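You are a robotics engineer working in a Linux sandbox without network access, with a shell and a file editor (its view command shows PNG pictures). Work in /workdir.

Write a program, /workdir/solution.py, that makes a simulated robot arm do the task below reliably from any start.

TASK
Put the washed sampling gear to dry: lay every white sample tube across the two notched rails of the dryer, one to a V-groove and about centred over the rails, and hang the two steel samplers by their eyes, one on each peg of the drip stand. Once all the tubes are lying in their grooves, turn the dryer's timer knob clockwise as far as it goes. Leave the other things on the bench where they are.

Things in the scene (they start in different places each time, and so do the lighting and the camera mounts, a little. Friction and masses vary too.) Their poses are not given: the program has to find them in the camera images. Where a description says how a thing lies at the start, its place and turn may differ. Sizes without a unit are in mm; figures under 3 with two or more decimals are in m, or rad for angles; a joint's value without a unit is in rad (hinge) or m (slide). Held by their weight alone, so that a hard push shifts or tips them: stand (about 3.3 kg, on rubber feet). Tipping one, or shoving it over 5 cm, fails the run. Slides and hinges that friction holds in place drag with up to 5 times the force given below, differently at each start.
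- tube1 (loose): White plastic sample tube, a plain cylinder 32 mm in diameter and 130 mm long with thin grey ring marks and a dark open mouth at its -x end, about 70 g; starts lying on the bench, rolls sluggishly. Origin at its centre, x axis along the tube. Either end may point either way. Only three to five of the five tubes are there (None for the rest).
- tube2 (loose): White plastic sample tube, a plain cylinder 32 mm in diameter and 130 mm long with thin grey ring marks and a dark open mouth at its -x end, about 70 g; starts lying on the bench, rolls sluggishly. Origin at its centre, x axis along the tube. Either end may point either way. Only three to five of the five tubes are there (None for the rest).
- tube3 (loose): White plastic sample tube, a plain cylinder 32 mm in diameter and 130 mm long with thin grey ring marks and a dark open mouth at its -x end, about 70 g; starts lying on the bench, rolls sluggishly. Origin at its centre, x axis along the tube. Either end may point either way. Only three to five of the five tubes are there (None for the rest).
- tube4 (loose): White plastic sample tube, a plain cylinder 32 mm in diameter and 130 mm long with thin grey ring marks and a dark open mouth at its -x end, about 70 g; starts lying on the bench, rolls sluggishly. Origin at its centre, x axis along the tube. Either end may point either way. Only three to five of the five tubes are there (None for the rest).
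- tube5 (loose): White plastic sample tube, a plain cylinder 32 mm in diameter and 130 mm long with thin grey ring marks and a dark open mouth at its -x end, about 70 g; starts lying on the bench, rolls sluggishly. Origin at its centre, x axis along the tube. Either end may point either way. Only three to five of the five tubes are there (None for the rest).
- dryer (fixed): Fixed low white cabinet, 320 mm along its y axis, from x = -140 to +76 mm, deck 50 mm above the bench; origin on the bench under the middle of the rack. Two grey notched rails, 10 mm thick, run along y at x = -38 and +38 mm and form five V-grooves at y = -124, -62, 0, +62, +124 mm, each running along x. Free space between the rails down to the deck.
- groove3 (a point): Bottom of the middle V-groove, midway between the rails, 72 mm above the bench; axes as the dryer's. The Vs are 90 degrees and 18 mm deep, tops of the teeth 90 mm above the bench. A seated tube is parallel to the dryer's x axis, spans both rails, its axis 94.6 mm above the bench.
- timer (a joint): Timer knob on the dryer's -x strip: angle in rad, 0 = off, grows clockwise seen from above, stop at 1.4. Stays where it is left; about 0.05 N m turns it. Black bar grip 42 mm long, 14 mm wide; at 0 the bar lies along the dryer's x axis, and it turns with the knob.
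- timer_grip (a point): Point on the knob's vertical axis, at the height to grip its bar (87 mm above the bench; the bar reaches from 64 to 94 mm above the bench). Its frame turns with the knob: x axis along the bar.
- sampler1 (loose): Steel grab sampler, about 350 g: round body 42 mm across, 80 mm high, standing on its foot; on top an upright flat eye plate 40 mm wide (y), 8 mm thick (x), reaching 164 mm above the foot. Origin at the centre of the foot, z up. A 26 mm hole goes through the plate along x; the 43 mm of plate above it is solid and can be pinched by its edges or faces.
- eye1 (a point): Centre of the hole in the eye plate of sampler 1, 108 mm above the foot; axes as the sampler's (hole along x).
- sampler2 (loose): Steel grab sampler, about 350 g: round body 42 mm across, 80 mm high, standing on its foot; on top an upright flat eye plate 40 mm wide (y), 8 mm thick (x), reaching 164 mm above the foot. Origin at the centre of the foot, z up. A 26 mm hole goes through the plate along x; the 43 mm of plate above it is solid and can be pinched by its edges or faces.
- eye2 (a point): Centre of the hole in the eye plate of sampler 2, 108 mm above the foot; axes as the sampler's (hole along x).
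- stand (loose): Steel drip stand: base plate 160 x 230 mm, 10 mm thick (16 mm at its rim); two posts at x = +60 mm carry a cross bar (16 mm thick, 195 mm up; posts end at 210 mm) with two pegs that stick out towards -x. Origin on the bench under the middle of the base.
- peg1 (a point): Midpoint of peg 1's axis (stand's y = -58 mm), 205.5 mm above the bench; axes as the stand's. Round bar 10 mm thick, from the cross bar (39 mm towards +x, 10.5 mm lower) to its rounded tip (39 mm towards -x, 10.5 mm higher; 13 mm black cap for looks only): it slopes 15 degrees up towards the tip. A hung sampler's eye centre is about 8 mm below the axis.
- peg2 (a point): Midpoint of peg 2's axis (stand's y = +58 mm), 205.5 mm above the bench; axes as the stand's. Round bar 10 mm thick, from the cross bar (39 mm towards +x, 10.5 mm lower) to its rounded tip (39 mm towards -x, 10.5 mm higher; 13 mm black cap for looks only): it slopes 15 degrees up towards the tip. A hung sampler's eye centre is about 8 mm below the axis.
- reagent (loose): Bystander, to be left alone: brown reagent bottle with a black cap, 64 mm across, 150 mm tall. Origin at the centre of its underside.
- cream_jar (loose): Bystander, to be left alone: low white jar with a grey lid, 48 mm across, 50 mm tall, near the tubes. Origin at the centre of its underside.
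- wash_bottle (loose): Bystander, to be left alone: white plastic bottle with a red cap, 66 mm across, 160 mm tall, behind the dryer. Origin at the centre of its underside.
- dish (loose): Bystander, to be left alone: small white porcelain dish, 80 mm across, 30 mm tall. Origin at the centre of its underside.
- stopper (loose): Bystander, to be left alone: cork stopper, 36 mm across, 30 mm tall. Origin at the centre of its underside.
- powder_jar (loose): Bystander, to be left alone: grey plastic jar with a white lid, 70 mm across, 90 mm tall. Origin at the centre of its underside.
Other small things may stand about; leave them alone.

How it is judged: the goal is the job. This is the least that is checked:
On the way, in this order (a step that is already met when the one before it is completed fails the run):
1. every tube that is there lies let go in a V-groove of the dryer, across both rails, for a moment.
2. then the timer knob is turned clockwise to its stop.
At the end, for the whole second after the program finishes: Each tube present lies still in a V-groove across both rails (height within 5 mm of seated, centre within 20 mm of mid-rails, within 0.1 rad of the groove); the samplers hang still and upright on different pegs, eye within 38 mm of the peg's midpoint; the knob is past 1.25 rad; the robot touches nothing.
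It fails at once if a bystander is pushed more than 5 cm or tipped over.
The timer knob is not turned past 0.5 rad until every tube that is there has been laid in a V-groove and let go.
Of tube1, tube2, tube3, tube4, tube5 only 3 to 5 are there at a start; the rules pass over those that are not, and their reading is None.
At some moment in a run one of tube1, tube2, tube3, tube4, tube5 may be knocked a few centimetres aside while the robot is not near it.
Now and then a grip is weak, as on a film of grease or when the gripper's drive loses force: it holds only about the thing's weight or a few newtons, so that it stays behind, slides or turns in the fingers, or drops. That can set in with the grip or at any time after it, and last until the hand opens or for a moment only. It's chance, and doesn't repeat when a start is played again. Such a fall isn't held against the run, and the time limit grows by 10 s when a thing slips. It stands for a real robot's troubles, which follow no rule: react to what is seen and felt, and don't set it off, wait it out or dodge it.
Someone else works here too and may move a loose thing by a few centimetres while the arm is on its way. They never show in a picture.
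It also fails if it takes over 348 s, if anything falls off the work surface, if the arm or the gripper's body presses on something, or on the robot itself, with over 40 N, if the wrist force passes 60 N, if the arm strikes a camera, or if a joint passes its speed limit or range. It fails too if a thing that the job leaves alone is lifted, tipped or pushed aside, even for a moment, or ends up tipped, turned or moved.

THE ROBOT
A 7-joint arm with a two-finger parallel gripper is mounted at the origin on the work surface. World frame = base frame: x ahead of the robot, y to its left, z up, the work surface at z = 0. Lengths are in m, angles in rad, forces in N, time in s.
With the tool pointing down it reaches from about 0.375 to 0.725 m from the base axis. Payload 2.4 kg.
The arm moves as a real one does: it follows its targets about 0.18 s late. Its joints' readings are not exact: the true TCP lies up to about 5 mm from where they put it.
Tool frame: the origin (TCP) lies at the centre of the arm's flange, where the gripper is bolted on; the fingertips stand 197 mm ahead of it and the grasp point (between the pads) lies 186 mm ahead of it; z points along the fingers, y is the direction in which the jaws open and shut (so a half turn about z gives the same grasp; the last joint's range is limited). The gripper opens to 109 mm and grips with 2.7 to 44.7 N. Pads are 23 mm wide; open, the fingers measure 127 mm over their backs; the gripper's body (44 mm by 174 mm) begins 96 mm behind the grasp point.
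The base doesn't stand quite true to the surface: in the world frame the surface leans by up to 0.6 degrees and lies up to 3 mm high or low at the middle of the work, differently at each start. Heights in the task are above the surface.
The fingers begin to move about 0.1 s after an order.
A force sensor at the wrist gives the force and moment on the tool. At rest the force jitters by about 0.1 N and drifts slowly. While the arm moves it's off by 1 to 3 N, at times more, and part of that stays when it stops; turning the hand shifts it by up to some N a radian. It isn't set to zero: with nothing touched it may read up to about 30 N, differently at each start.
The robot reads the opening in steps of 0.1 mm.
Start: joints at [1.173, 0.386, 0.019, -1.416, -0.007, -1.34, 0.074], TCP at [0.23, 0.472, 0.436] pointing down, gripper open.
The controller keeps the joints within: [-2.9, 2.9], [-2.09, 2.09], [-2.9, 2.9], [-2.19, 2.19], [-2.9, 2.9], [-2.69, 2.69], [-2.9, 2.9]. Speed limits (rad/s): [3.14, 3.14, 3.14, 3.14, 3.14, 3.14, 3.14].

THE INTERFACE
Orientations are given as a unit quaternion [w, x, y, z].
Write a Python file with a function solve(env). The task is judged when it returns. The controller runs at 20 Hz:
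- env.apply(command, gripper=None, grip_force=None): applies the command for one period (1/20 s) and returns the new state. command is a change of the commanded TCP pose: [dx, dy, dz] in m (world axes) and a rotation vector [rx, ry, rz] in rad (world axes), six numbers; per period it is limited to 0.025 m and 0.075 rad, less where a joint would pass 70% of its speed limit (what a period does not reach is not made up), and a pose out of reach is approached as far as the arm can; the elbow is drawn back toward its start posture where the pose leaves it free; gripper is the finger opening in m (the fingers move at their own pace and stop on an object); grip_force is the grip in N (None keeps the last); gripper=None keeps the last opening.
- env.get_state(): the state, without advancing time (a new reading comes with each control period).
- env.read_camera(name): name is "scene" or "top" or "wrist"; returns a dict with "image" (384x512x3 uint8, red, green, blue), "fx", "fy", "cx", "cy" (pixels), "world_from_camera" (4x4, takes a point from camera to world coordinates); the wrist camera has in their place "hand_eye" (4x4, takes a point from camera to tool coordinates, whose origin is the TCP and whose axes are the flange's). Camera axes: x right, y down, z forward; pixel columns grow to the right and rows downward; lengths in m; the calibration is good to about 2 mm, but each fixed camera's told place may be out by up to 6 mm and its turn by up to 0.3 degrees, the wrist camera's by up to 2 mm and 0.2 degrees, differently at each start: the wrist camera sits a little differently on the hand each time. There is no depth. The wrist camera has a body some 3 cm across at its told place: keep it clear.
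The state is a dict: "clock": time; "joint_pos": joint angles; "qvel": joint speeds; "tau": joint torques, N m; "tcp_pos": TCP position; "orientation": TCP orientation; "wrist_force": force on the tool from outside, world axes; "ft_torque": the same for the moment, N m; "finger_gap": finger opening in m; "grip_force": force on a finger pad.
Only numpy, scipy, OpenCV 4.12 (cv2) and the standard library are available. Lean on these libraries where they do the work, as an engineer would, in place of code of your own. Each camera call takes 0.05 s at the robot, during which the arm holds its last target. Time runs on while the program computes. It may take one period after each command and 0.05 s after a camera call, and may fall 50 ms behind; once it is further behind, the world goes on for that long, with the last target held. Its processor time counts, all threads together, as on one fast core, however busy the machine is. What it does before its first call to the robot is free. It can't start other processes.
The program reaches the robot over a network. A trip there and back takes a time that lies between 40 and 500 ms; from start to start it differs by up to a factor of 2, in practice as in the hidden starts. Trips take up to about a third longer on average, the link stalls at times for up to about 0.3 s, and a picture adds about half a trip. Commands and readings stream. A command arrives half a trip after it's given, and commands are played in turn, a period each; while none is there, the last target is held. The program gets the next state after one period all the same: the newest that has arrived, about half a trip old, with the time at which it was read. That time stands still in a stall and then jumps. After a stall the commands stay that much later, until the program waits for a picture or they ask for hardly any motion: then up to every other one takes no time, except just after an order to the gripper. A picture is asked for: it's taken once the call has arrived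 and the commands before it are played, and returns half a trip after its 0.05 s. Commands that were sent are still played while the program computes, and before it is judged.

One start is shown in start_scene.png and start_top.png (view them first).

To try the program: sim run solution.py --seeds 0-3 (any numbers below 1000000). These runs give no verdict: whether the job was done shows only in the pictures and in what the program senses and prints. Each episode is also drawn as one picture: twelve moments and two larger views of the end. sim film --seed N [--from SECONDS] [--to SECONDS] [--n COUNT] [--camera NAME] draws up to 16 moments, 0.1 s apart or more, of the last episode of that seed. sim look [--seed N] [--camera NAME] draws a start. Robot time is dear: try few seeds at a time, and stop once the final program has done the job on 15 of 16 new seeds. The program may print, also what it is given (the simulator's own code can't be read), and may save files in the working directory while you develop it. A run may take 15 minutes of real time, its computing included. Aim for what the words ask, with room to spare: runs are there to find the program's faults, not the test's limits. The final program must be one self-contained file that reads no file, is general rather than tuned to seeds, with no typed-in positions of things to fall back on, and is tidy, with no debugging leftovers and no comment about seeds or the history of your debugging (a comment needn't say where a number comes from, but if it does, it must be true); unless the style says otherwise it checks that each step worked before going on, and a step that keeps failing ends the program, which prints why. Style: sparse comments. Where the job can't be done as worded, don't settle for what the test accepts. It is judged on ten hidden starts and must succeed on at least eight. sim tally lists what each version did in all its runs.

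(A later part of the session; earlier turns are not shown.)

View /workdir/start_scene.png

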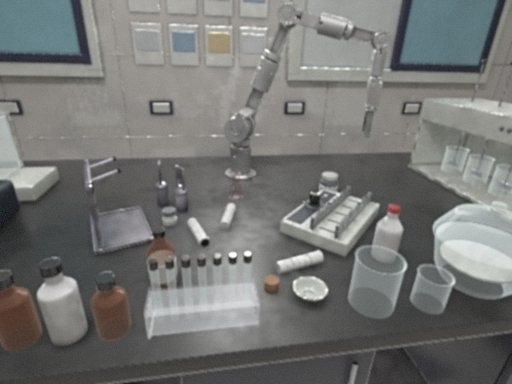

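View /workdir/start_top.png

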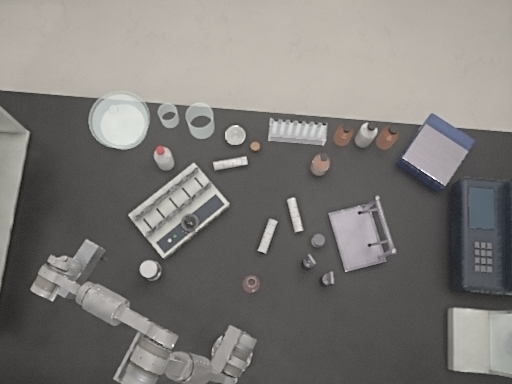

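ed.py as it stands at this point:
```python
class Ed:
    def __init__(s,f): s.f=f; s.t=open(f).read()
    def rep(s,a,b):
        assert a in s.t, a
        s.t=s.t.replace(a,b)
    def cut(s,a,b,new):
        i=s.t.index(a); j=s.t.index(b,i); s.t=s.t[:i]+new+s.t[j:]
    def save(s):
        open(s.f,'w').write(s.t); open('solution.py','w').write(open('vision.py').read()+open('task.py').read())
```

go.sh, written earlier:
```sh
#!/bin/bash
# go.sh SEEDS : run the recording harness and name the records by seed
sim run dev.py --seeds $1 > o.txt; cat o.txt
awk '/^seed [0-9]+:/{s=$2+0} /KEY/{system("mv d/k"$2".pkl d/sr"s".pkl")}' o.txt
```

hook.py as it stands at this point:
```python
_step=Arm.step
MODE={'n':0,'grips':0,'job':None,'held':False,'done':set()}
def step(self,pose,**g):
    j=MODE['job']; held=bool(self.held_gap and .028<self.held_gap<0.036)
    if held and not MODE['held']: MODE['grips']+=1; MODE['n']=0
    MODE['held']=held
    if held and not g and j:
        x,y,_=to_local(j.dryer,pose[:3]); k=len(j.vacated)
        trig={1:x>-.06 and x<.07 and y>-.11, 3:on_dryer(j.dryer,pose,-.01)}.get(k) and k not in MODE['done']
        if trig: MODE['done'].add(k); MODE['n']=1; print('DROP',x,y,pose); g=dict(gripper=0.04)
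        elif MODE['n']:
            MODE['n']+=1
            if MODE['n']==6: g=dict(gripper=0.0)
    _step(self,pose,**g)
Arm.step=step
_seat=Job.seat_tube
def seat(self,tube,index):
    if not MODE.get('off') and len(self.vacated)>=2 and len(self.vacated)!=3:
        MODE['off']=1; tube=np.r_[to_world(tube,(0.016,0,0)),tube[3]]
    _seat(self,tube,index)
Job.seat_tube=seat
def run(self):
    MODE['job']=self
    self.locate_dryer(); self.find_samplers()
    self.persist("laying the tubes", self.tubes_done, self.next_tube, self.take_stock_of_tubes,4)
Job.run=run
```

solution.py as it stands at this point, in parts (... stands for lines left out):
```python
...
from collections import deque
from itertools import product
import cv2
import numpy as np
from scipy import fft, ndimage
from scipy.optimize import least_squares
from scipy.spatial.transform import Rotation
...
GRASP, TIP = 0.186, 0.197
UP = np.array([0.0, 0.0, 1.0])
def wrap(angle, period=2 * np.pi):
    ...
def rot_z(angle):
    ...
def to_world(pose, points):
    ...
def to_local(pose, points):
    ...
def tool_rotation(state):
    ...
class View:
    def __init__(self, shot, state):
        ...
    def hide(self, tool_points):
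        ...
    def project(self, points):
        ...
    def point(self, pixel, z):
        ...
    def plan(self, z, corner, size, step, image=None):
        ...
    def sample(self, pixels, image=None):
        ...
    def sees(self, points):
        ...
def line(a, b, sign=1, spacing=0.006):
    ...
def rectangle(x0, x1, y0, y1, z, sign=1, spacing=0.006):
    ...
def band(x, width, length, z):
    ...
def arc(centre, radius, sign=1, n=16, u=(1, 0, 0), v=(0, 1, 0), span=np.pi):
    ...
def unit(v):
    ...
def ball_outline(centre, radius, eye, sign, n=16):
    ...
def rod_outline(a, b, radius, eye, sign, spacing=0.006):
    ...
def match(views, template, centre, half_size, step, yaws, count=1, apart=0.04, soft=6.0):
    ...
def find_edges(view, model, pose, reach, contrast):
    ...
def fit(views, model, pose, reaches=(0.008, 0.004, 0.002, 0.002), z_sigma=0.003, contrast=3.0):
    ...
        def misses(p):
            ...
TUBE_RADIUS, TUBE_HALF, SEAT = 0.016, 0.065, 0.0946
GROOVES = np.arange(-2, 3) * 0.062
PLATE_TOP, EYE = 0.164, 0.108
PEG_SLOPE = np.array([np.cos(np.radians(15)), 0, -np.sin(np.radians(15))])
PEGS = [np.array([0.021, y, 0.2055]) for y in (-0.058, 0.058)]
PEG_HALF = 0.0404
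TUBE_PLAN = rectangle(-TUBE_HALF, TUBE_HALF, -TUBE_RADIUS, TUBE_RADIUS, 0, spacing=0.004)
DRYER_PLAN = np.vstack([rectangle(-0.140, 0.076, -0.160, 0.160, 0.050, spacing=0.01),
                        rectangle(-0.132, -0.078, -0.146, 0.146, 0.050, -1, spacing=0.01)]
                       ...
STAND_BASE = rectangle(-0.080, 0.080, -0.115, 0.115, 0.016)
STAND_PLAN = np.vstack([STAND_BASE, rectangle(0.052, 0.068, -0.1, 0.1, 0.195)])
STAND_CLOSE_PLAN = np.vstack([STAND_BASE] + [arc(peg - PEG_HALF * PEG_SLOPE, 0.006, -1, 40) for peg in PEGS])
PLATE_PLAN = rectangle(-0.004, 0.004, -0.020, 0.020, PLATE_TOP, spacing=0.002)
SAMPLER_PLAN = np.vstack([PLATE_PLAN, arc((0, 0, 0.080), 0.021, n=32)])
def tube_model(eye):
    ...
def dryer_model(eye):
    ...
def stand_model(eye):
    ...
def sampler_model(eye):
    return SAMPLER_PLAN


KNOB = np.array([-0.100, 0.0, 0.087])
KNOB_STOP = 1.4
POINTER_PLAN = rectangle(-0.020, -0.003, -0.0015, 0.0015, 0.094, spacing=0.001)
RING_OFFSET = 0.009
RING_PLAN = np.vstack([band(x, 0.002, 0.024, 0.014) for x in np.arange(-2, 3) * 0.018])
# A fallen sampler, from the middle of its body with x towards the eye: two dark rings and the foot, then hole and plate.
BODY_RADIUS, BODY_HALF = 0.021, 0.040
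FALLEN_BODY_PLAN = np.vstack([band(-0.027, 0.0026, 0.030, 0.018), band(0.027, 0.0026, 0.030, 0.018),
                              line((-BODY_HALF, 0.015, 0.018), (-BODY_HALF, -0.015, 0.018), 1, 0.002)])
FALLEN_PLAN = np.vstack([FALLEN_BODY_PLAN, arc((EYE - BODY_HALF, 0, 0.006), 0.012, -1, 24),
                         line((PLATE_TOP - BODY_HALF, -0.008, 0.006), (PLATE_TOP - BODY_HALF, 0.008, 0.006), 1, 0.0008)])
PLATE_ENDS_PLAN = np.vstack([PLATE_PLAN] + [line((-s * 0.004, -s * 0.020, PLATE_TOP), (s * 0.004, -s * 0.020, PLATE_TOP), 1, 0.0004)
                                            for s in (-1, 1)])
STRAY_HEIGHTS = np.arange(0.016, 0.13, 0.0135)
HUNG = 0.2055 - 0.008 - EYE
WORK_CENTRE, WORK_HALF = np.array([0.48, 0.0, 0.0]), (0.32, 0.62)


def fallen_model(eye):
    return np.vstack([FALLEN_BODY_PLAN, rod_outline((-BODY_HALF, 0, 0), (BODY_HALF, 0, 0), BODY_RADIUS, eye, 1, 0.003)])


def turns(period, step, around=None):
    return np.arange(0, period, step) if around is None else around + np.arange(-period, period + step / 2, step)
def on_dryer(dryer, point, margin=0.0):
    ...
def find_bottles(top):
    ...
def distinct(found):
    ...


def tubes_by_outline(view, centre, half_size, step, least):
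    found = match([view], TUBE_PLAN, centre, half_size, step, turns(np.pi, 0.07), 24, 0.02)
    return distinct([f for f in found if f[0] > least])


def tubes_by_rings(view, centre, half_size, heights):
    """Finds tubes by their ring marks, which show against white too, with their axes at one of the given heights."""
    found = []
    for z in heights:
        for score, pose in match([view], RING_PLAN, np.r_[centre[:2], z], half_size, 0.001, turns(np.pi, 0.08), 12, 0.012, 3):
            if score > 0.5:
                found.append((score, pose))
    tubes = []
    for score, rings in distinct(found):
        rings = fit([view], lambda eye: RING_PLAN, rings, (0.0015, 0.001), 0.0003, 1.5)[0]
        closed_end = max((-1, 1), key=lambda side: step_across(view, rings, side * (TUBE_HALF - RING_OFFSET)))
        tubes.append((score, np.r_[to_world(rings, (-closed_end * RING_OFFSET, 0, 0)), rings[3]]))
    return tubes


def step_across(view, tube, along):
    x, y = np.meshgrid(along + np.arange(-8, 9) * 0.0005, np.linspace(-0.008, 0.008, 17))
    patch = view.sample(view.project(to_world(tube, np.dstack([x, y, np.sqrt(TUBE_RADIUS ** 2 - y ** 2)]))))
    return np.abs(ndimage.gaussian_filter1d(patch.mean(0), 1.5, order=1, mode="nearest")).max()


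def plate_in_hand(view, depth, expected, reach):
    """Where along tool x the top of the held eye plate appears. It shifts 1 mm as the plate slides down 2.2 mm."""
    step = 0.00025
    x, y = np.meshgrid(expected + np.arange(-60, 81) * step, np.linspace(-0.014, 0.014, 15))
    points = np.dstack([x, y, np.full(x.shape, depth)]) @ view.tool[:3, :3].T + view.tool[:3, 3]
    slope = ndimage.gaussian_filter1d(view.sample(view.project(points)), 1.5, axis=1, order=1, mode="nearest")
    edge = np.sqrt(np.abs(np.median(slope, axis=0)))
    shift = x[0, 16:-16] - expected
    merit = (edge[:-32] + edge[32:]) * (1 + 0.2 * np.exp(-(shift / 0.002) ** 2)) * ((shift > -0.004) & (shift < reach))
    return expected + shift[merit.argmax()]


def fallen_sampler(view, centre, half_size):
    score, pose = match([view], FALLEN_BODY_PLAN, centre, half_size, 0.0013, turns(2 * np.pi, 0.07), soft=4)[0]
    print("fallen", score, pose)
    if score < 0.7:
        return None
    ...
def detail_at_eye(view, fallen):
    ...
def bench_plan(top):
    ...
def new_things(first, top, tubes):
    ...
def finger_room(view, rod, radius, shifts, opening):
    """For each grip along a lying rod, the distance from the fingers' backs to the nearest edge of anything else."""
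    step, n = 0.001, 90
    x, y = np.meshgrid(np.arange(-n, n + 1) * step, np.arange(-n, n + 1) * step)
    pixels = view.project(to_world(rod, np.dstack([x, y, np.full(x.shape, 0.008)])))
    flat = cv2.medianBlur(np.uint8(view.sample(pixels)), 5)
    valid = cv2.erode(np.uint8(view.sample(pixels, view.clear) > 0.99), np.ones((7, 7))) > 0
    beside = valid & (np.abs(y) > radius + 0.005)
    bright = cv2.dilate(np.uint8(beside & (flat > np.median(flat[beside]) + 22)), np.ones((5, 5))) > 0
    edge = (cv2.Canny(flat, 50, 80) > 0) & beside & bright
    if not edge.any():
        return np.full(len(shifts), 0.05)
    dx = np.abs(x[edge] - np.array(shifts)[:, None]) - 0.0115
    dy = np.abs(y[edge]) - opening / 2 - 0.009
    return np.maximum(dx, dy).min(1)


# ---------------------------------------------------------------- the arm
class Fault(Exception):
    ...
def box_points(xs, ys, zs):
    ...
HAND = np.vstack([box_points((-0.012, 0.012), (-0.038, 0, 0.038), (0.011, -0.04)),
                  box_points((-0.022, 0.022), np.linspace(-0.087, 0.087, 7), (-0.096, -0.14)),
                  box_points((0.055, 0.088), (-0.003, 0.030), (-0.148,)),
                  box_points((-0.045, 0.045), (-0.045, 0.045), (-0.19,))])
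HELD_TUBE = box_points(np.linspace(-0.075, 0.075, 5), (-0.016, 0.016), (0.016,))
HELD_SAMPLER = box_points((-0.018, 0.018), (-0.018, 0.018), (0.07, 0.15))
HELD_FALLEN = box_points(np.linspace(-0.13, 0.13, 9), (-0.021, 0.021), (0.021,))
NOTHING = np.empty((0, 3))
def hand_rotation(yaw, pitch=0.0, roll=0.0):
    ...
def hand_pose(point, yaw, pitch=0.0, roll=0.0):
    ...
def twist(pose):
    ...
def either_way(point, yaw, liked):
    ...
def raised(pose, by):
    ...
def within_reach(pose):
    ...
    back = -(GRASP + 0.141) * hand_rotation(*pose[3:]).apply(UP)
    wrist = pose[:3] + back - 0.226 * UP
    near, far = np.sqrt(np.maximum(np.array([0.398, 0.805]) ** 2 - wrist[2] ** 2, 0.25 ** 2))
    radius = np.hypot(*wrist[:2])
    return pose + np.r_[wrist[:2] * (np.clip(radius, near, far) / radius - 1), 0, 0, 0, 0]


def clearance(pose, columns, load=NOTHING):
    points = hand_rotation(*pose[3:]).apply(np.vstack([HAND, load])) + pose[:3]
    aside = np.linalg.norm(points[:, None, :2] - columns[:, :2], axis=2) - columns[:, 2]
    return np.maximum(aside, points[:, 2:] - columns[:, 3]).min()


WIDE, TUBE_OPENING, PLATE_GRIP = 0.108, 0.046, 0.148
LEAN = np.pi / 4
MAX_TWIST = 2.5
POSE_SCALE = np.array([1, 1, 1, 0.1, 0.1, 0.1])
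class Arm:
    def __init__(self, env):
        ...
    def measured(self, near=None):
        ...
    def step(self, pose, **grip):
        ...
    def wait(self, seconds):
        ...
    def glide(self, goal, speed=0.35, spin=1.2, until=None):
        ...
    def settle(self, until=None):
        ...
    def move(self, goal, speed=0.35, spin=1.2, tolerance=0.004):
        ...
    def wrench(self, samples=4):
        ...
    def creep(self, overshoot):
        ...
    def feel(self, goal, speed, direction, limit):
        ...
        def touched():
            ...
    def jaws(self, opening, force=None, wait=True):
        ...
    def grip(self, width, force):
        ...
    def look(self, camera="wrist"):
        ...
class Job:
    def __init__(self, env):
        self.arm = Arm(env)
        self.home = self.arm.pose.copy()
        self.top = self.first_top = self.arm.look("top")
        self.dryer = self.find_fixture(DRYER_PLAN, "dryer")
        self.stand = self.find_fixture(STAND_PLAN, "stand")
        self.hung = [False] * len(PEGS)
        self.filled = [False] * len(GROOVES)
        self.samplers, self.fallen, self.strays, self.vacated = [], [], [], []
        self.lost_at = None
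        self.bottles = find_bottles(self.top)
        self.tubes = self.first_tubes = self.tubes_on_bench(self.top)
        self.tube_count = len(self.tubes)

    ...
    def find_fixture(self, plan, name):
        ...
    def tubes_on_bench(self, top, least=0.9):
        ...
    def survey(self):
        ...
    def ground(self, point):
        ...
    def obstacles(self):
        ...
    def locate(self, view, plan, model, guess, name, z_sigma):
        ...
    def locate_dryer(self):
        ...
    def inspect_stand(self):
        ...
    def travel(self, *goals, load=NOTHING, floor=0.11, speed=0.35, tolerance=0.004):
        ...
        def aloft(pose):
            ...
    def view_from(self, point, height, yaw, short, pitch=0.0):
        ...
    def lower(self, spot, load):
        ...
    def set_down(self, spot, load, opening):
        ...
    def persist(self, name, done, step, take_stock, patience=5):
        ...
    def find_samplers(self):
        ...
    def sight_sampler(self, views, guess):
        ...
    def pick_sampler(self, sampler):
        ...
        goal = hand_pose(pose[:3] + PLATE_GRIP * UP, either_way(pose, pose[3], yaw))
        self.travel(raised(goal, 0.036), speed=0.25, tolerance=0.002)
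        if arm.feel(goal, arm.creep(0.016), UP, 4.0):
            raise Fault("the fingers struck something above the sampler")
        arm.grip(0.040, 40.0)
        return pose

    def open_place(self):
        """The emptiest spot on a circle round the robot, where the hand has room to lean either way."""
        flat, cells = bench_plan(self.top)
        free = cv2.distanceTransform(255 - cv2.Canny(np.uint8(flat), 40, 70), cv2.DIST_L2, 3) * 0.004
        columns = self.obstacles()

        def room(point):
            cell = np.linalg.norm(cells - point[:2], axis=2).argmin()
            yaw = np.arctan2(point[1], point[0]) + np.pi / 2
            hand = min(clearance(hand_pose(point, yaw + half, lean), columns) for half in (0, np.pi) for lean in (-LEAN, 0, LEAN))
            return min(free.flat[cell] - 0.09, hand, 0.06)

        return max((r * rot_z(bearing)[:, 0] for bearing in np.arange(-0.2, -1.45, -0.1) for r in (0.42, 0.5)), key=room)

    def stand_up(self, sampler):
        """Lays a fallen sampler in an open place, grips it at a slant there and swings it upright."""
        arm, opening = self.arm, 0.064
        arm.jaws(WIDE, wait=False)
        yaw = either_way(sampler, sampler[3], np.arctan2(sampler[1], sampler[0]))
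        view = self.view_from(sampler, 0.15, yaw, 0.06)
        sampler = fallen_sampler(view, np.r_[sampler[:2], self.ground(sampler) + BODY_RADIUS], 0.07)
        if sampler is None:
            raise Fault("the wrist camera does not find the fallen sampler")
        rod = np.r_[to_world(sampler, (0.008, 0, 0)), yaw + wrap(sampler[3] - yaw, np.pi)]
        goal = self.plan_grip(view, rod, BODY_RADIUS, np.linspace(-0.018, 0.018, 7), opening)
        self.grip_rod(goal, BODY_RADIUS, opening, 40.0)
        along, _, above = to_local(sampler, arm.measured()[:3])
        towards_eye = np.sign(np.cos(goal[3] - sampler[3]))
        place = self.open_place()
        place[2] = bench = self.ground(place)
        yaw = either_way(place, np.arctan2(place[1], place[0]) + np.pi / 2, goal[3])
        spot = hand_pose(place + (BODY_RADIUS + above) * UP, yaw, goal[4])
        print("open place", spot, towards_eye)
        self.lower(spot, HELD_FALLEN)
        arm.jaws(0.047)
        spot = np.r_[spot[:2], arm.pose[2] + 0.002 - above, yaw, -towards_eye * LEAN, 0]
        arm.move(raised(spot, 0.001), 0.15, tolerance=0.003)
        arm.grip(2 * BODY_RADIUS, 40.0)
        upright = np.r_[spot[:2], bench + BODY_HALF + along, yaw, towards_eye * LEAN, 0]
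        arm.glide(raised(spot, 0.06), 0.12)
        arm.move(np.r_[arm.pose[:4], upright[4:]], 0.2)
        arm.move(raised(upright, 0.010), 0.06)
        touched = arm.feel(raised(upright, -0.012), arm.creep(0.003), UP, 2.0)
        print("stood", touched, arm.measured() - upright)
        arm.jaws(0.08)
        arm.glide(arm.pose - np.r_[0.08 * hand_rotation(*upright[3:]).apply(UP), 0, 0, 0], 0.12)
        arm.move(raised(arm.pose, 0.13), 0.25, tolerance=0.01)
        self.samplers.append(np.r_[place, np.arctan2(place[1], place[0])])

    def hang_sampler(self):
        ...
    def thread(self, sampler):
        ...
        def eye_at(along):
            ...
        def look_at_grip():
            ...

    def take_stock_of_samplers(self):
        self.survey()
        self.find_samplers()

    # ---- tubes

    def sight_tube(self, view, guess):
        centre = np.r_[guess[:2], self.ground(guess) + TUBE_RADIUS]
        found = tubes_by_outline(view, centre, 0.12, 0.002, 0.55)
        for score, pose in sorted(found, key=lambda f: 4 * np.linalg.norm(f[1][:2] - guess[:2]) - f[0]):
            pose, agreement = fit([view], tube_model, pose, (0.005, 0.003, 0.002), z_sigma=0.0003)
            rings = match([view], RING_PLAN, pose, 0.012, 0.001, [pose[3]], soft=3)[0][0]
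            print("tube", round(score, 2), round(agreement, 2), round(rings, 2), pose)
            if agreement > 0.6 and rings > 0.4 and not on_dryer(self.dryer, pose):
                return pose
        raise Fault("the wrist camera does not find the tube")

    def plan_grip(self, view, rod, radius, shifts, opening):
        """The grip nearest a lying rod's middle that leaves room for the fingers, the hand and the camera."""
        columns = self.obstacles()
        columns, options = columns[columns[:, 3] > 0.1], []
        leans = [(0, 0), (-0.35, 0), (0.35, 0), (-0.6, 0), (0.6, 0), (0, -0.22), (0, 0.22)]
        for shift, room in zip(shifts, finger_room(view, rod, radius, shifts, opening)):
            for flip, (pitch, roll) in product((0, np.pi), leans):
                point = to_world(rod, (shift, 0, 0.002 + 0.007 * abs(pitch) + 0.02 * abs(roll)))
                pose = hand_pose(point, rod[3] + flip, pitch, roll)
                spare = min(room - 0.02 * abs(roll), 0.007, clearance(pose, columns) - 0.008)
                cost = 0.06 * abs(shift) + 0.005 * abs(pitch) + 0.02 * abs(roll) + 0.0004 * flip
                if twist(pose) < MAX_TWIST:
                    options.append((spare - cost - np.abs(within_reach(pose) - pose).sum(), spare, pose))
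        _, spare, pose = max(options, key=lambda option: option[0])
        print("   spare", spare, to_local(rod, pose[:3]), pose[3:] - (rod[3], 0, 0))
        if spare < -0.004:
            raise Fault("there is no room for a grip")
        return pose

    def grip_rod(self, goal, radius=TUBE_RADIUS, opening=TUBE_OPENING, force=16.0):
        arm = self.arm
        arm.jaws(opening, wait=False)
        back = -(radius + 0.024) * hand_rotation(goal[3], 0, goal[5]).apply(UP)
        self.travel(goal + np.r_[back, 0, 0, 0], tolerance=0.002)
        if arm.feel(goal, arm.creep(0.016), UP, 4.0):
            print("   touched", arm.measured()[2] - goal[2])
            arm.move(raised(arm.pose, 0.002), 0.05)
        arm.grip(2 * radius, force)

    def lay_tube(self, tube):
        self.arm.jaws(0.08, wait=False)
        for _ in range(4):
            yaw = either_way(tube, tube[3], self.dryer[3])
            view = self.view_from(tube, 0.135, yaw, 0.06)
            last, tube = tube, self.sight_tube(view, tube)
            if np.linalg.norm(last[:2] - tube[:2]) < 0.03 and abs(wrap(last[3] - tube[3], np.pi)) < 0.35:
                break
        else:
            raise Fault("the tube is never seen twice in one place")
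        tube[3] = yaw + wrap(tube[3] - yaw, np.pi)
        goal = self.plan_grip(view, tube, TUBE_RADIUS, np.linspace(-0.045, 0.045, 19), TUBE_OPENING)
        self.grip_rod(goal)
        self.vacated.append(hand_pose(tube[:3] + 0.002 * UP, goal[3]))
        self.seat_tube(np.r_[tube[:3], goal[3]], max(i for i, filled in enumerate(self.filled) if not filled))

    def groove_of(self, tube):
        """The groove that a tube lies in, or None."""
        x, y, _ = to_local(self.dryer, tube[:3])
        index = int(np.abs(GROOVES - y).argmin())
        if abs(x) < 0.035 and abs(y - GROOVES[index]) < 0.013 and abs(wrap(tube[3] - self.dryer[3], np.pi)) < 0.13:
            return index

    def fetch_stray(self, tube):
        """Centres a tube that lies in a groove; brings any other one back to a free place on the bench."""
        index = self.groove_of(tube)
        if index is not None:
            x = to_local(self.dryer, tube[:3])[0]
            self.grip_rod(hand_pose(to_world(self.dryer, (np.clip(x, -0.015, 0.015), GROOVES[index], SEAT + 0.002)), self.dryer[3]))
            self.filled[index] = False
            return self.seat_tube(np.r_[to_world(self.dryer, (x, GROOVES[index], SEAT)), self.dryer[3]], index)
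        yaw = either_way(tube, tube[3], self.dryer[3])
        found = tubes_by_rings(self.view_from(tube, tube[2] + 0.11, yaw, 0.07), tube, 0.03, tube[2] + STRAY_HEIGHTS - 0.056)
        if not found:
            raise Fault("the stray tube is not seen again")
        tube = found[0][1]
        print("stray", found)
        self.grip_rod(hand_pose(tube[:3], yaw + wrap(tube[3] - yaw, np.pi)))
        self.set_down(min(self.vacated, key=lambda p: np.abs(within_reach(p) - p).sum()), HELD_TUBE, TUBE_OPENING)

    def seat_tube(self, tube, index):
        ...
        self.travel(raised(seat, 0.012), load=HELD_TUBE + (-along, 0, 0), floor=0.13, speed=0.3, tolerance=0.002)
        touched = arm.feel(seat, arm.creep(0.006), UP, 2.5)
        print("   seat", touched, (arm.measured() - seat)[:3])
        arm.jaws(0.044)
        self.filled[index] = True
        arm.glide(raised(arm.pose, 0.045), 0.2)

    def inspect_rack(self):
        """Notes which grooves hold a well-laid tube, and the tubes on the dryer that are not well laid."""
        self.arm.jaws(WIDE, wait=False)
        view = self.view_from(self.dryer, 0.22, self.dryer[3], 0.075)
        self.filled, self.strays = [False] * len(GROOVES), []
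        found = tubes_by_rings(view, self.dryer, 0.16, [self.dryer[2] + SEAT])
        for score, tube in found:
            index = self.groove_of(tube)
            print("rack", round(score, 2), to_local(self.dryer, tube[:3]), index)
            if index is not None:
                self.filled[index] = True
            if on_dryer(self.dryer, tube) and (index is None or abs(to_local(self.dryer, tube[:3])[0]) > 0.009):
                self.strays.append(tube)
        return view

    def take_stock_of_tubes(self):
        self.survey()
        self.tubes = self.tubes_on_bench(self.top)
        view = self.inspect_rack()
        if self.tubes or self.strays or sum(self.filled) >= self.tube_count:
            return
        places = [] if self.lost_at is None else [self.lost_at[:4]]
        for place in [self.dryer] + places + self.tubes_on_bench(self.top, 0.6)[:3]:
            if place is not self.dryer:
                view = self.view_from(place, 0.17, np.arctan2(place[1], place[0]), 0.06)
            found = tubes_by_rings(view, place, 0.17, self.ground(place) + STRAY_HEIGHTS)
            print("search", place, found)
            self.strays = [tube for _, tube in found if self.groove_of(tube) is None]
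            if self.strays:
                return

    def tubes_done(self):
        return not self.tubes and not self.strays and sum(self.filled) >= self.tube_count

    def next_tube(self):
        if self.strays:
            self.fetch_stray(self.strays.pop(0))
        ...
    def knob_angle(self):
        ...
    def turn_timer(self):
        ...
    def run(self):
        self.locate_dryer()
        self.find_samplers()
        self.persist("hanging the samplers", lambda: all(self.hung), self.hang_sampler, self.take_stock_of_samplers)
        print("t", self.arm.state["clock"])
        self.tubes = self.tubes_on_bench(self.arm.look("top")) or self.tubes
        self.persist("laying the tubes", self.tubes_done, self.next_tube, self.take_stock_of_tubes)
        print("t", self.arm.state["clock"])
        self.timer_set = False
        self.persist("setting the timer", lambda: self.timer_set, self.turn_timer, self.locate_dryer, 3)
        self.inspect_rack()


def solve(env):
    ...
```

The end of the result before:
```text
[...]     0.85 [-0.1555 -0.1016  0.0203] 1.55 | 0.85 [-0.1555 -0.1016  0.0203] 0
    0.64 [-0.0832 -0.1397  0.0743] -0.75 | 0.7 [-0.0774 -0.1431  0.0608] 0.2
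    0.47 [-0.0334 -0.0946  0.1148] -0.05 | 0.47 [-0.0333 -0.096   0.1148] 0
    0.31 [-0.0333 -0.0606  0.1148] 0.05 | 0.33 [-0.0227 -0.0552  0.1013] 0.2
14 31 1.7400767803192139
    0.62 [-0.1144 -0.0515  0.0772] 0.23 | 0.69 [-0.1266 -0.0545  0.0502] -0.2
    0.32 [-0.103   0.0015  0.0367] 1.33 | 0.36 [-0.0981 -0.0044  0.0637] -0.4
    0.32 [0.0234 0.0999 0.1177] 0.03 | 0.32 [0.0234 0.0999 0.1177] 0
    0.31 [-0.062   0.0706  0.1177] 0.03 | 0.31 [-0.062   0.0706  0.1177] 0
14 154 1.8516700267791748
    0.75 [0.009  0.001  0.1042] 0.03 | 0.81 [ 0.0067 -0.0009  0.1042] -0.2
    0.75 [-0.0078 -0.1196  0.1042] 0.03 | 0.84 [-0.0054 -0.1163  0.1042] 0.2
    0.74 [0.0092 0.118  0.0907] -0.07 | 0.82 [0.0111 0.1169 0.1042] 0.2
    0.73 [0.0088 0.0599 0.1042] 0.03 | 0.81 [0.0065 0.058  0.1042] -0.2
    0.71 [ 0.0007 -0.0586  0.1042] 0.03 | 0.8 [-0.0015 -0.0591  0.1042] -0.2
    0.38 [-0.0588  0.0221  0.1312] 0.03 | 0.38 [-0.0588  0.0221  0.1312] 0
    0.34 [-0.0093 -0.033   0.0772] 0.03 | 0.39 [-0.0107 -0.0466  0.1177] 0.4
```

```bash
cd /workdir; python3 - <<'E'
from ed import Ed
e=Ed('task.py')
e.cut("RING_PLAN =","# A fallen","")
e.rep("def fallen_model(",'''def ring_plan(tilt=0.0):
    """The tops of a tube's five ring marks, the tube rising by tilt towards +x."""
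    c, s = np.cos(tilt), np.sin(tilt)
    return np.vstack([band(c * x - s * 0.014, 0.002, 0.024, c * 0.014 + s * x) for x in np.arange(-2, 3) * 0.018])


def fallen_model(''')
e.cut("def tubes_by_rings(","def plate_in_hand",'''def tubes_by_rings(view, centre, half_size, heights):
    """Finds tubes by their ring marks, which show against white too, with their axes at one of the given heights."""
    found = [f for z in heights
             for f in match([view], ring_plan(), np.r_[centre[:2], z], half_size, 0.001, turns(np.pi, 0.1), 12, 0.012, 3)]
    print("rings", [round(f[0], 2) for f in distinct(found)[:7]])
    return [tube_from_rings(view, rings) for _, rings in distinct([f for f in found if f[0] > 0.5])]


def leaning_tube(views, guess):
    """Pose and tilt of a tube at any height, from views spaced along it."""
    results = [(*match(views, ring_plan(tilt), np.r_[guess[:2], guess[2] + z], 0.025, 0.001, turns(0.12, 0.06, guess[3]), soft=3)[0], tilt)
               for z in np.arange(-3, 4) * 0.007 for tilt in np.arange(-3, 4) * 0.14]
    score, rings, tilt = max(results, key=lambda result: result[0])
    print("leaning", score, rings, tilt)
    if score < 0.45:
        raise Fault("the stray tube is not seen again")
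    return tube_from_rings(views[-1], rings, tilt), tilt


def tube_from_rings(view, rings, tilt=0.0):
    """The marks lie nearer the closed end, which is told by the step in brightness it makes there."""
    rings = fit([view], lambda eye: ring_plan(tilt), rings, (0.0015, 0.001), 0.0003, 1.5)[0]
    slant = Rotation.from_euler("y", -tilt).as_matrix().T

    def step_at(side):
        x, y = np.meshgrid(side * (TUBE_HALF - RING_OFFSET) + np.arange(-8, 9) * 0.0005, np.linspace(-0.008, 0.008, 17))
        patch = view.sample(view.project(to_world(rings, np.dstack([x, y, np.sqrt(TUBE_RADIUS ** 2 - y ** 2)]) @ slant)))
        return np.abs(ndimage.gaussian_filter1d(patch.mean(0), 1.5, order=1, mode="nearest")).max()

    return np.r_[to_world(rings, -max((-1, 1), key=step_at) * RING_OFFSET * slant[0]), rings[3]]


''')
e.rep("match([view], RING_PLAN, pose","match([view], ring_plan(), pose")
e.rep('"""For each grip along a lying rod, the distance from the fingers\' backs to the nearest edge of anything else."""',
      '"""For each grip along a lying rod, the room beside the finger on its -y and on its +y side."""')
e.cut("    if not edge.any():","# -------",'''    dx = np.abs(x[edge] - np.array(shifts)[:, None]) - 0.0115
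    dy = np.abs(y[edge]) - opening / 2 - 0.009
    return np.array([np.maximum(dx, dy)[:, side * y[edge] > 0].min(1, initial=0.05) for side in (-1, 1)]).T


''')
e.rep("def clearance(",'''def out_of_reach(pose):
    return np.abs(within_reach(pose) - pose).sum()


def clearance(''')
e.rep("self.samplers, self.fallen, self.strays, self.vacated = [], [], [], []","self.samplers, self.fallen, self.strays = [], [], []")
e.rep("def open_place(self):","def open_place(self, furthest):"); e.rep("np.arange(-0.2, -1.45, -0.1)","np.arange(0.1, furthest, -0.1)"); e.rep("self.open_place()","self.open_place(-1.45)")
e.rep('''        goal = self.plan_grip(view, rod, BODY_RADIUS, np.linspace(-0.018, 0.018, 7), opening)
''','''        goal = self.plan_grip(view, rod, BODY_RADIUS, np.linspace(-0.018, 0.018, 7), opening)
''')
e.cut("    def sight_tube(","    def grip_rod",'''    def sight_tube(self, view, guess):
        centre = np.r_[guess[:2], self.ground(guess) + TUBE_RADIUS]
        found = tubes_by_outline(view, centre, 0.12, 0.002, 0.55)
        for score, pose in sorted(found, key=lambda f: 4 * np.linalg.norm(f[1][:2] - guess[:2]) - f[0]):
            pose, agreement = fit([view], tube_model, pose, (0.005, 0.003, 0.002), z_sigma=0.0003)
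            rings = match([view], ring_plan(), pose, 0.012, 0.001, [pose[3]], soft=3)[0][0]
            print("tube", round(score, 2), round(agreement, 2), round(rings, 2), pose)
            if agreement > 0.6 and rings > 0.55 and not on_dryer(self.dryer, pose):
                return pose

    def plan_grip(self, view, rod, radius, shifts, opening, penalty=lambda pose: 0):
        """The grip nearest a lying rod's middle that leaves room for the fingers, the hand and the camera."""
        columns = self.obstacles()
        columns, options = columns[columns[:, 3] > 0.1], []
        leans = [(0, 0), (-0.35, 0), (0.35, 0), (-0.6, 0), (0.6, 0), (0, -0.22), (0, 0.22)]
        rooms = finger_room(view, rod, radius, shifts, opening)
        for shift, room in zip(shifts, rooms.min(1)):
            for flip, (pitch, roll) in product((0, np.pi), leans):
                point = to_world(rod, (shift, 0, 0.002 + 0.007 * abs(pitch) + 0.02 * abs(roll)))
                pose = hand_pose(point, rod[3] + flip, pitch, roll)
                spare = min(room - 0.02 * abs(roll), 0.007, clearance(pose, columns) - 0.008, 0.007 - 2 * out_of_reach(pose))
                cost = 0.06 * abs(shift) + 0.005 * abs(pitch) + 0.02 * abs(roll) + 0.0004 * flip + penalty(pose)
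                if twist(pose) < MAX_TWIST:
                    options.append((spare - cost, spare, pose))
        _, spare, pose = max(options, key=lambda option: option[0])
        print("   spare", spare, to_local(rod, pose[:3]), pose[3:] - (rod[3], 0, 0), rooms[len(rooms) // 2])
        if spare < -0.002:
            freer = rooms.mean(0).argmax() * 2 - 1
            inwards = -np.sign(rot_z(rod[3])[:2, 1] @ rod[:2]) * np.sign(np.hypot(*rod[:2]) - 0.55)
            self.nudge(rod, radius, freer if rooms.min(1).max() < 0.004 else inwards)
            raise Fault("there was no room for a grip")
        return pose

    def nudge(self, rod, radius, side):
        """Rolls a lying rod towards one side with the shut fingertips on top of it."""
        arm, columns = self.arm, self.obstacles()
        away = side * rot_z(rod[3])[:, 1]
        point = rod[:3] + (radius + TIP - GRASP) * UP - 0.003 * away
        poses = [hand_pose(point, rod[3] + quarter * np.pi / 2, *lean)
                 for quarter in range(4) for lean in ((0, 0), (0.3, 0), (-0.3, 0), (0, 0.3), (0, -0.3))]
        start = max(poses, key=lambda p: min(clearance(p, columns[columns[:, 3] > 0.1]), 0.015) - out_of_reach(p)
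                    - 0.01 * np.abs(p[4:]).sum() - 0.001 * twist(p) - (twist(p) > MAX_TWIST))
        if clearance(start, columns[columns[:, 3] > 0.1]) < 0.005:
            return
        arm.jaws(0.0, 10.0, wait=False)
        self.travel(raised(start, 0.028), tolerance=0.002)
        arm.feel(raised(start, 0.007), arm.creep(0.008), UP, 3.0)
        if arm.feel(raised(start, -0.007), arm.creep(0.002), UP, 2.0):
            print("   nudge", arm.measured() - start)
            arm.feel(raised(arm.pose, -0.002) + np.r_[0.034 * away, 0, 0, 0], 0.02, -away, 10.0)
        arm.move(raised(arm.pose, 0.04), 0.1, tolerance=0.01)

''')
e.cut("    def lay_tube(","    def groove_of",'''    def lay_tube(self, tube):
        self.arm.jaws(0.08, wait=False)
        for _ in range(4):
            yaw = either_way(tube, tube[3], self.dryer[3])
            view = self.view_from(tube, 0.135, yaw, 0.06)
            last, tube = tube, self.sight_tube(view, tube)
            if tube is None:
                self.find_strays(view, last, 0.08)
                if self.strays:
                    return self.fetch_stray(self.strays.pop(0))
                raise Fault("the wrist camera does not find the tube")
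            if np.linalg.norm(last[:2] - tube[:2]) < 0.03 and abs(wrap(last[3] - tube[3], np.pi)) < 0.35:
                break
        else:
            raise Fault("the tube is never seen twice in one place")
        tube[3] = yaw + wrap(tube[3] - yaw, np.pi)
        goal = self.plan_grip(view, tube, TUBE_RADIUS, np.linspace(-0.045, 0.045, 19), TUBE_OPENING,
                              lambda pose: 0.003 * (self.free_groove(pose[4]) is None))
        self.grip_rod(goal)
        along, _, above = to_local(np.r_[tube[:3], goal[3]], self.arm.measured()[:3])
        self.seat_tube(along, above, goal[4])

    def seat_pose(self, index, along, above, pitch):
        return hand_pose(to_world(self.dryer, (along, GROOVES[index], SEAT + above)), self.dryer[3], pitch)

    def free_groove(self, pitch, along=0.0):
        """The furthest empty groove that the hand can reach at the given pitch."""
        return max((i for i, filled in enumerate(self.filled)
                    if not filled and not out_of_reach(self.seat_pose(i, along, 0.04, pitch))), default=None)

''')
e.cut("    def fetch_stray(","    def inspect_rack",'''    def dryer_top(self, points):
        """Height of the highest thing of the dryer's under any of the points."""
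        x, y, _ = to_local(self.dryer, points).T
        deck = (x > -0.140) & (x < 0.076) & (np.abs(y) < 0.160)
        from_knob = np.hypot(x - KNOB[0], y)
        laid = (np.abs(x) < TUBE_HALF) & (np.abs(y[:, None] - GROOVES[self.filled]) < TUBE_RADIUS).any(1)
        parts = ((deck, 0.050), (from_knob < 0.035, 0.056), (deck & (np.abs(np.abs(x) - 0.038) < 0.006), 0.090),
                 (from_knob < 0.022, 0.094), (laid, SEAT + TUBE_RADIUS))
        return self.dryer[2] + max([height for under, height in parts if under.any()], default=0.0)

    def fetch_stray(self, tube):
        """Takes up a tube that lies off-centre in a groove, or on or against something, and lays it properly."""
        index = self.groove_of(tube)
        if index is not None:
            x = to_local(self.dryer, tube[:3])[0]
            grip = np.clip(x, -0.015, 0.015)
            self.grip_rod(self.seat_pose(index, grip, 0.002, 0))
            self.filled[index] = False
            return self.seat_tube(grip - x, 0.002, 0, index)
        tube[3] = either_way(tube, tube[3], self.dryer[3])
        views = [self.view_from(tube, tube[2] + 0.105, tube[3], short) for short in (0.12, 0.04)]
        tube, tilt = leaning_tube(views, tube)
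        options = []
        for shift in np.linspace(-0.04, 0.04, 17):
            centre = to_world(tube, (shift * np.cos(tilt), 0, shift * np.sin(tilt)))
            floors = [self.dryer_top(to_world(np.r_[centre, tube[3]], side * FINGER_PRINT)) for side in (-1, 1)]
            above = max(-0.002, max(floors) + 0.018 - centre[2])
            options.append((max(above, 0.002) + 0.05 * abs(shift), above, shift, centre, floors))
        _, above, shift, centre, floors = min(options, key=lambda option: option[0])
        print("   stray", to_local(self.dryer, tube[:3]), above, shift, floors)
        if above > 0.009:
            self.nudge(tube, TUBE_RADIUS, 1 if floors[0] > floors[1] else -1)
            raise Fault("there was no room for a grip")
        goal = hand_pose(centre + above * UP, tube[3], tilt)
        if out_of_reach(goal) or clearance(goal, np.array(self.bottles + [(0, 0, 0, 0)])) < 0.01:
            goal[4] = 0
        self.grip_rod(goal, opening=TUBE_OPENING + 0.002)
        self.seat_tube(shift, self.arm.measured()[2] - centre[2], goal[4] - tilt)

    def seat_tube(self, along, above, pitch, index=None):
        """Lays the held tube in a groove. It is level at this pitch, gripped along and above its centre."""
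        arm, load = self.arm, HELD_TUBE + (-along, 0, 0)
        index = self.free_groove(pitch, along) if index is None else index
        if index is None:
            place = self.open_place(-0.9)
            yaw = either_way(place, np.arctan2(place[1], place[0]) + np.pi / 2, arm.pose[3])
            self.set_down(hand_pose(place + (self.ground(place) + TUBE_RADIUS + above) * UP, yaw, pitch), load, TUBE_OPENING)
            raise Fault("no groove was in reach with that grip")
        over_a_rail = abs(along) > 0.018
        seat = self.seat_pose(index, along, above + (0.007 if over_a_rail else 0.0015), pitch)
        route = [raised(seat, 0.012)]
        if not on_dryer(self.dryer, arm.pose):
            route.insert(0, hand_pose(to_world(self.dryer, (along, -0.17, 0)), self.dryer[3], pitch))
        self.travel(*route, load=load, floor=0.13, speed=0.3, tolerance=0.002)
        touched = arm.feel(seat, arm.creep(0.006), UP, 2.5)
        print("   seat", index, touched, (arm.measured() - seat)[:3])
        arm.jaws(0.044)
        self.filled[index] = True
        arm.glide(raised(arm.pose, 0.045), 0.2)

''')
e.cut("        self.filled, self.strays = [False]","    def tubes_done",'''        self.filled, self.strays = [False] * len(GROOVES), []
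        for tube in tubes_by_rings(view, self.dryer, 0.16, [self.dryer[2] + SEAT]):
            index = self.groove_of(tube)
            print("rack", to_local(self.dryer, tube[:3]), index)
            if index is not None:
                self.filled[index] = True
                if abs(to_local(self.dryer, tube[:3])[0]) > 0.009:
                    self.strays.append(tube)
        return view

    def find_strays(self, view, place, half_size):
        found = tubes_by_rings(view, place, half_size, self.ground(place) + STRAY_HEIGHTS)
        self.strays = [tube for tube in found if self.groove_of(tube) is None]

    def take_stock_of_tubes(self):
        self.survey()
        self.tubes = self.tubes_on_bench(self.top)
        view = self.inspect_rack()
        if self.strays or sum(self.filled) + len(self.tubes) >= self.tube_count:
            return
        self.find_strays(view, to_world(self.dryer, (-0.04, 0, 0)), 0.18)
        self.strays = [tube for tube in self.strays if on_dryer(self.dryer, tube, 0.04)]
        if not self.strays and not self.tubes:
            for place in self.tubes_on_bench(self.top, 0.6)[:3] + ([] if self.lost_at is None else [self.lost_at]):
                self.find_strays(self.view_from(place, 0.17, np.arctan2(place[1], place[0]), 0.06), place, 0.15)
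                if self.strays:
                    return

''')
e.rep("NOTHING =","FINGER_PRINT = box_points(np.linspace(-0.014, 0.014, 5), np.linspace(0.021, 0.036, 4), (0,))\nNOTHING =")
e.rep('''self.next_tube, self.take_stock_of_tubes)''','''self.next_tube, self.take_stock_of_tubes, 7)''')
e.save()
E
cat > hook.py <<'E'
_step=Arm.step
MODE={'n':0,'grips':0,'job':None,'held':False,'done':set()}
def step(self,pose,**g):
    j=MODE['job']; held=bool(self.held_gap and .028<self.held_gap<0.036)
    if held and not MODE['held']: MODE['grips']+=1; MODE['n']=0
    MODE['held']=held
    if held and not g and j:
        x,y,_=to_local(j.dryer,pose[:3]); k=MODE['grips']
        if k==1 and y>-.11 and abs(x)<.1 and k not in MODE['done']: MODE['done'].add(k); MODE['n']=1; print('DROP',x,y,pose); g=dict(gripper=0.04)
        elif MODE['n']:
            MODE['n']+=1
            if MODE['n']==6: g=dict(gripper=0.0)
    _step(self,pose,**g)
Arm.step=step
_seat=Job.seat_tube
TRICKS=[None,None,((-.062,.062,.125),0.15),None,((-.159,-.07,.0185),np.pi/2),None]
def seat(self,along,above,pitch,index=None):
    t=TRICKS.pop(0) if TRICKS else None
    if not t: return _seat(self,along,above,pitch,index)
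    print('TRICK',t); p=hand_pose(to_world(self.dryer,t[0]),self.dryer[3]+t[1]); a=self.arm
    if t[0][2]<.05:
        p=hand_pose(to_world(self.dryer,(-.160,-.07,.085)),self.dryer[3]+t[1])
    self.travel(p,load=HELD_TUBE); a.jaws(0.036); a.wait(1); raise Fault('trick')
Job.seat_tube=seat
def run(self):
    MODE['job']=self
    self.locate_dryer(); self.find_samplers(); self.tube_count=min(self.tube_count,5)
    self.persist("laying the tubes", self.tubes_done, self.next_tube, self.take_stock_of_tubes,7)
Job.run=run
E
./go.sh 19-20 | grep -v -e "^    cand" -e "^    peg"
```

```text
seed 19: ran (133.88 s, 10.54 s of it while the program computed)
  peaks (forces smoothed over 0.04 s; joint_speed as a share of its limit): {'wrist_N': 6.39, 'joint_speed': 0.37}; upsets: ['tube5 knocked at 12.7 s']
  printed:
    bench [(0.98, array([ 0.62, -0.22])), (0.98, array([0.44, 0.09])), (0.98, array([ 0.65, -0.08])), (0.97, array([ 0.46, -0.1 ])), (0.97, array([0.65, 0.02]))]
    dryer 0.82 0.92 [ 0.5479  0.2583 -0.005   0.8119]
    stand 0.78 0.9 [ 0.4541 -0.4554 -0.0045  5.2501]
    places [0.8, 0.78, 0.68, 0.68] [array([ 0.45 , -0.278]), array([ 0.378, -0.294])]
    tube 0.9 0.88 0.84 [0.4231 0.0874 0.0112 2.2566]
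       spare 0.007 [0.    0.    0.002] [-0.  0.  0.] [0.032 0.05 ]
    DROP -0.09672269062618974 -0.10421650587629532 [0.5569 0.1164 0.13   1.4764 0.     0.    ]
    laying the tubes: it slipped out of the fingers; trying again
    bench [(0.98, array([ 0.62, -0.22])), (0.97, array([ 0.46, -0.1 ])), (0.97, array([ 0.65, -0.08])), (0.96, array([0.62, 0.  ]))]
    rings [0.32, 0.27, 0.27, 0.27, 0.25]
    rings [0.43, 0.42, 0.36, 0.36, 0.35, 0.34, 0.33]
    tube 0.92 0.99 0.84 [ 0.605  -0.0027  0.0113  0.5017]
       spare 0.007 [0.    0.    0.002] [0. 0. 0.] [0.022 0.027]
       seat 4 False [ 0.0014 -0.0023  0.0003]
    bench [(0.98, array([ 0.62, -0.22])), (0.97, array([ 0.46, -0.1 ])), (0.97, array([ 0.65, -0.08]))]
    tube 0.91 0.96 0.86 [ 0.6382 -0.0856  0.0113  3.0857]
       spare 0.007 [0.    0.    0.002] [0. 0. 0.] [0.043 0.05 ]
    TRICK ((-0.062, 0.062, 0.125), 0.15)
    laying the tubes: trick; trying again
    bench [(0.98, array([ 0.62, -0.22])), (0.97, array([ 0.46, -0.1 ]))]
    rings [0.85, 0.36]
    rack [0.0007 0.1177 0.0946] 4
    rings [0.88, 0.58, 0.42, 0.36, 0.34, 0.33, 0.32]
    leaning 0.39809662103652954 [0.4389 0.2313 0.0725 0.8402] 0.42000000000000004
    laying the tubes: the stray tube is not seen again; trying again
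    bench [(0.98, array([ 0.62, -0.22])), (0.97, array([ 0.46, -0.1 ])), (0.9, array([0.48, 0.36]))]
    rings [0.87, 0.36]
    rack [0.0008 0.1205 0.0946] 4
    rings [0.87, 0.56, 0.43, 0.37, 0.35, 0.34, 0.32]
    leaning 0.3919784128665924 [0.4407 0.2299 0.0725 0.8569] 0.42000000000000004
    laying the tubes: the stray tube is not seen again; trying again
    bench [(0.98, array([ 0.62, -0.22])), (0.97, array([ 0.46, -0.1 ])), (0.9, array([0.48, 0.36]))]
    rings [0.84, 0.37]
    rack [0.0008 0.1163 0.0946] 4
    rings [0.87, 0.58, 0.41, 0.37, 0.35, 0.33, 0.33]
    leaning 0.3856823742389679 [0.4399 0.2303 0.0725 0.8471] 0.42000000000000004
    laying the tubes: the stray tube is not seen again; trying again
    bench [(0.98, array([ 0.62, -0.22])), (0.97, array([ 0.46, -0.1 ])), (0.9, array([0.48, 0.36]))]
    rings [0.87, 0.36]
    rack [0.0009 0.1205 0.0947] 4
    rings [0.88, 0.61, 0.42, 0.36, 0.35, 0.32, 0.32]
    leaning 0.3891209661960602 [0.4386 0.2313 0.0725 0.8184] 0.42000000000000004
    laying the tubes: the stray tube is not seen again; trying again
    bench [(0.98, array([ 0.62, -0.22])), (0.97, array([ 0.46, -0.1 ])), (0.9, array([0.48, 0.36]))]
    rings [0.83, 0.37]
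    rack [0.0007 0.1163 0.0946] 4
    rings [0.88, 0.58, 0.41, 0.37, 0.36, 0.35, 0.33]
    leaning 0.38501372933387756 [0.4399 0.2302 0.0725 0.8496] 0.42000000000000004
    laying the tubes: the stray tube is not seen again; trying again
    bench [(0.98, array([ 0.62, -0.22])), (0.97, array([ 0.46, -0.1 ])), (0.9, array([0.48, 0.36]))]
    rings [0.87, 0.37]
    rack [0.0009 0.1204 0.0947] 4
    rings [0.89, 0.6, 0.42, 0.36, 0.35, 0.32, 0.32]
    leaning 0.39114910364151 [0.4399 0.2303 0.0725 0.8467] 0.42000000000000004
    Stopped: laying the tubes keeps failing: the stray tube is not seen again
    KEY 69232
seed 20: ran (122.95 s, 9.57 s of it while the program computed)
  peaks (forces smoothed over 0.04 s; joint_speed as a share of its limit): {'wrist_N': 3.16, 'joint_speed': 0.29}; upsets: ['tube1 was moved 26 mm at 3.9 s']
  printed:
    bench [(0.98, array([ 0.42, -0.09])), (0.97, array([ 0.66, -0.02])), (0.97, array([0.57, 0.07]))]
    dryer 0.84 0.92 [ 0.4493  0.2605 -0.0065  0.7997]
    stand 0.81 0.91 [ 0.4757 -0.4651  0.0013  5.3793]
    places [0.9, 0.84, 0.71, 0.64] [array([ 0.408, -0.182]), array([ 0.442, -0.314])]
    tube 0.9 0.88 0.88 [0.5668 0.0752 0.0125 0.8757]
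       spare 0.007 [0.    0.    0.002] [-0.  0.  0.] [0.05  0.016]
    DROP -0.0001136407439416977 -0.10384999999999993 [0.5237 0.188  0.202  0.7997 0.     0.    ]
    laying the tubes: it slipped out of the fingers; trying again
    bench [(0.98, array([ 0.4 , -0.07])), (0.97, array([ 0.66, -0.02]))]
    rings [0.84]
    rack [ 0.0101 -0.0612  0.0947] 1
       seat 1 False [-0.      0.0001  0.    ]
    bench [(0.98, array([ 0.4 , -0.07])), (0.97, array([ 0.66, -0.02]))]
    rings [0.85]
    rack [-0.     -0.0623  0.0947] 1
    tube 0.92 1.0 0.88 [ 0.3955 -0.0626  0.0146  2.3562]
       spare 0.007 [0.    0.    0.002] [0. 0. 0.] [0.05 0.05]
    TRICK ((-0.062, 0.062, 0.125), 0.15)
    laying the tubes: trick; trying again
    bench [(0.97, array([ 0.66, -0.02]))]
    rings [0.86, 0.37]
    rack [-0.0001 -0.061   0.0947] 1
    rings [0.89, 0.62, 0.41, 0.38, 0.35, 0.33, 0.32]
    leaning 0.41407373547554016 [0.3402 0.2358 0.0714 0.8058] 0.42000000000000004
    laying the tubes: the stray tube is not seen again; trying again
    bench [(0.97, array([ 0.66, -0.02]))]
    rings [0.85, 0.37]
    rack [-0.0001 -0.0623  0.0947] 1
    rings [0.88, 0.63, 0.39, 0.37, 0.33, 0.31, 0.28]
    leaning 0.42033496499061584 [0.3402 0.2357 0.0714 0.8132] 0.42000000000000004
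    laying the tubes: the stray tube is not seen again; trying again
    bench [(0.97, array([ 0.66, -0.02]))]
    rings [0.84, 0.36]
    rack [-0.0002 -0.0623  0.0947] 1
    rings [0.88, 0.63, 0.39, 0.37, 0.32, 0.26, 0.25]
    leaning 0.3737820088863373 [0.3402 0.2357 0.0714 0.8072] 0.42000000000000004
    laying the tubes: the stray tube is not seen again; trying again
    bench [(0.97, array([ 0.66, -0.02]))]
    rings [0.86, 0.35]
    rack [-0.0001 -0.0623  0.0947] 1
    rings [0.89, 0.62, 0.38, 0.36, 0.35, 0.33, 0.28]
    leaning 0.41239646077156067 [0.3402 0.2357 0.0714 0.8115] 0.42000000000000004
    laying the tubes: the stray tube is not seen again; trying again
    bench [(0.97, array([ 0.66, -0.02]))]
    rings [0.85, 0.36]
    rack [-0.0001 -0.0623  0.0947] 1
    rings [0.88, 0.62, 0.38, 0.36, 0.34, 0.33, 0.3]
    leaning 0.4126127064228058 [0.3472 0.2267 0.0714 0.9905] 0.28
    laying the tubes: the stray tube is not seen again; trying again
    bench [(0.97, array([ 0.66, -0.02]))]
    rings [0.85, 0.38]
    rack [-0.0001 -0.0623  0.0947] 1
    rings [0.88, 0.63, 0.4, 0.38, 0.34, 0.33, 0.31]
    leaning 0.3848201334476471 [0.3412 0.2347 0.0714 0.8694] 0.42000000000000004
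    Stopped: laying the tubes keeps failing: the stray tube is not seen again
    KEY 43721
seed 19 drawn, picture: /workdir/pics/film_34_19.png
seed 20 drawn, picture: /workdir/pics/film_34_20.png
2 run
```

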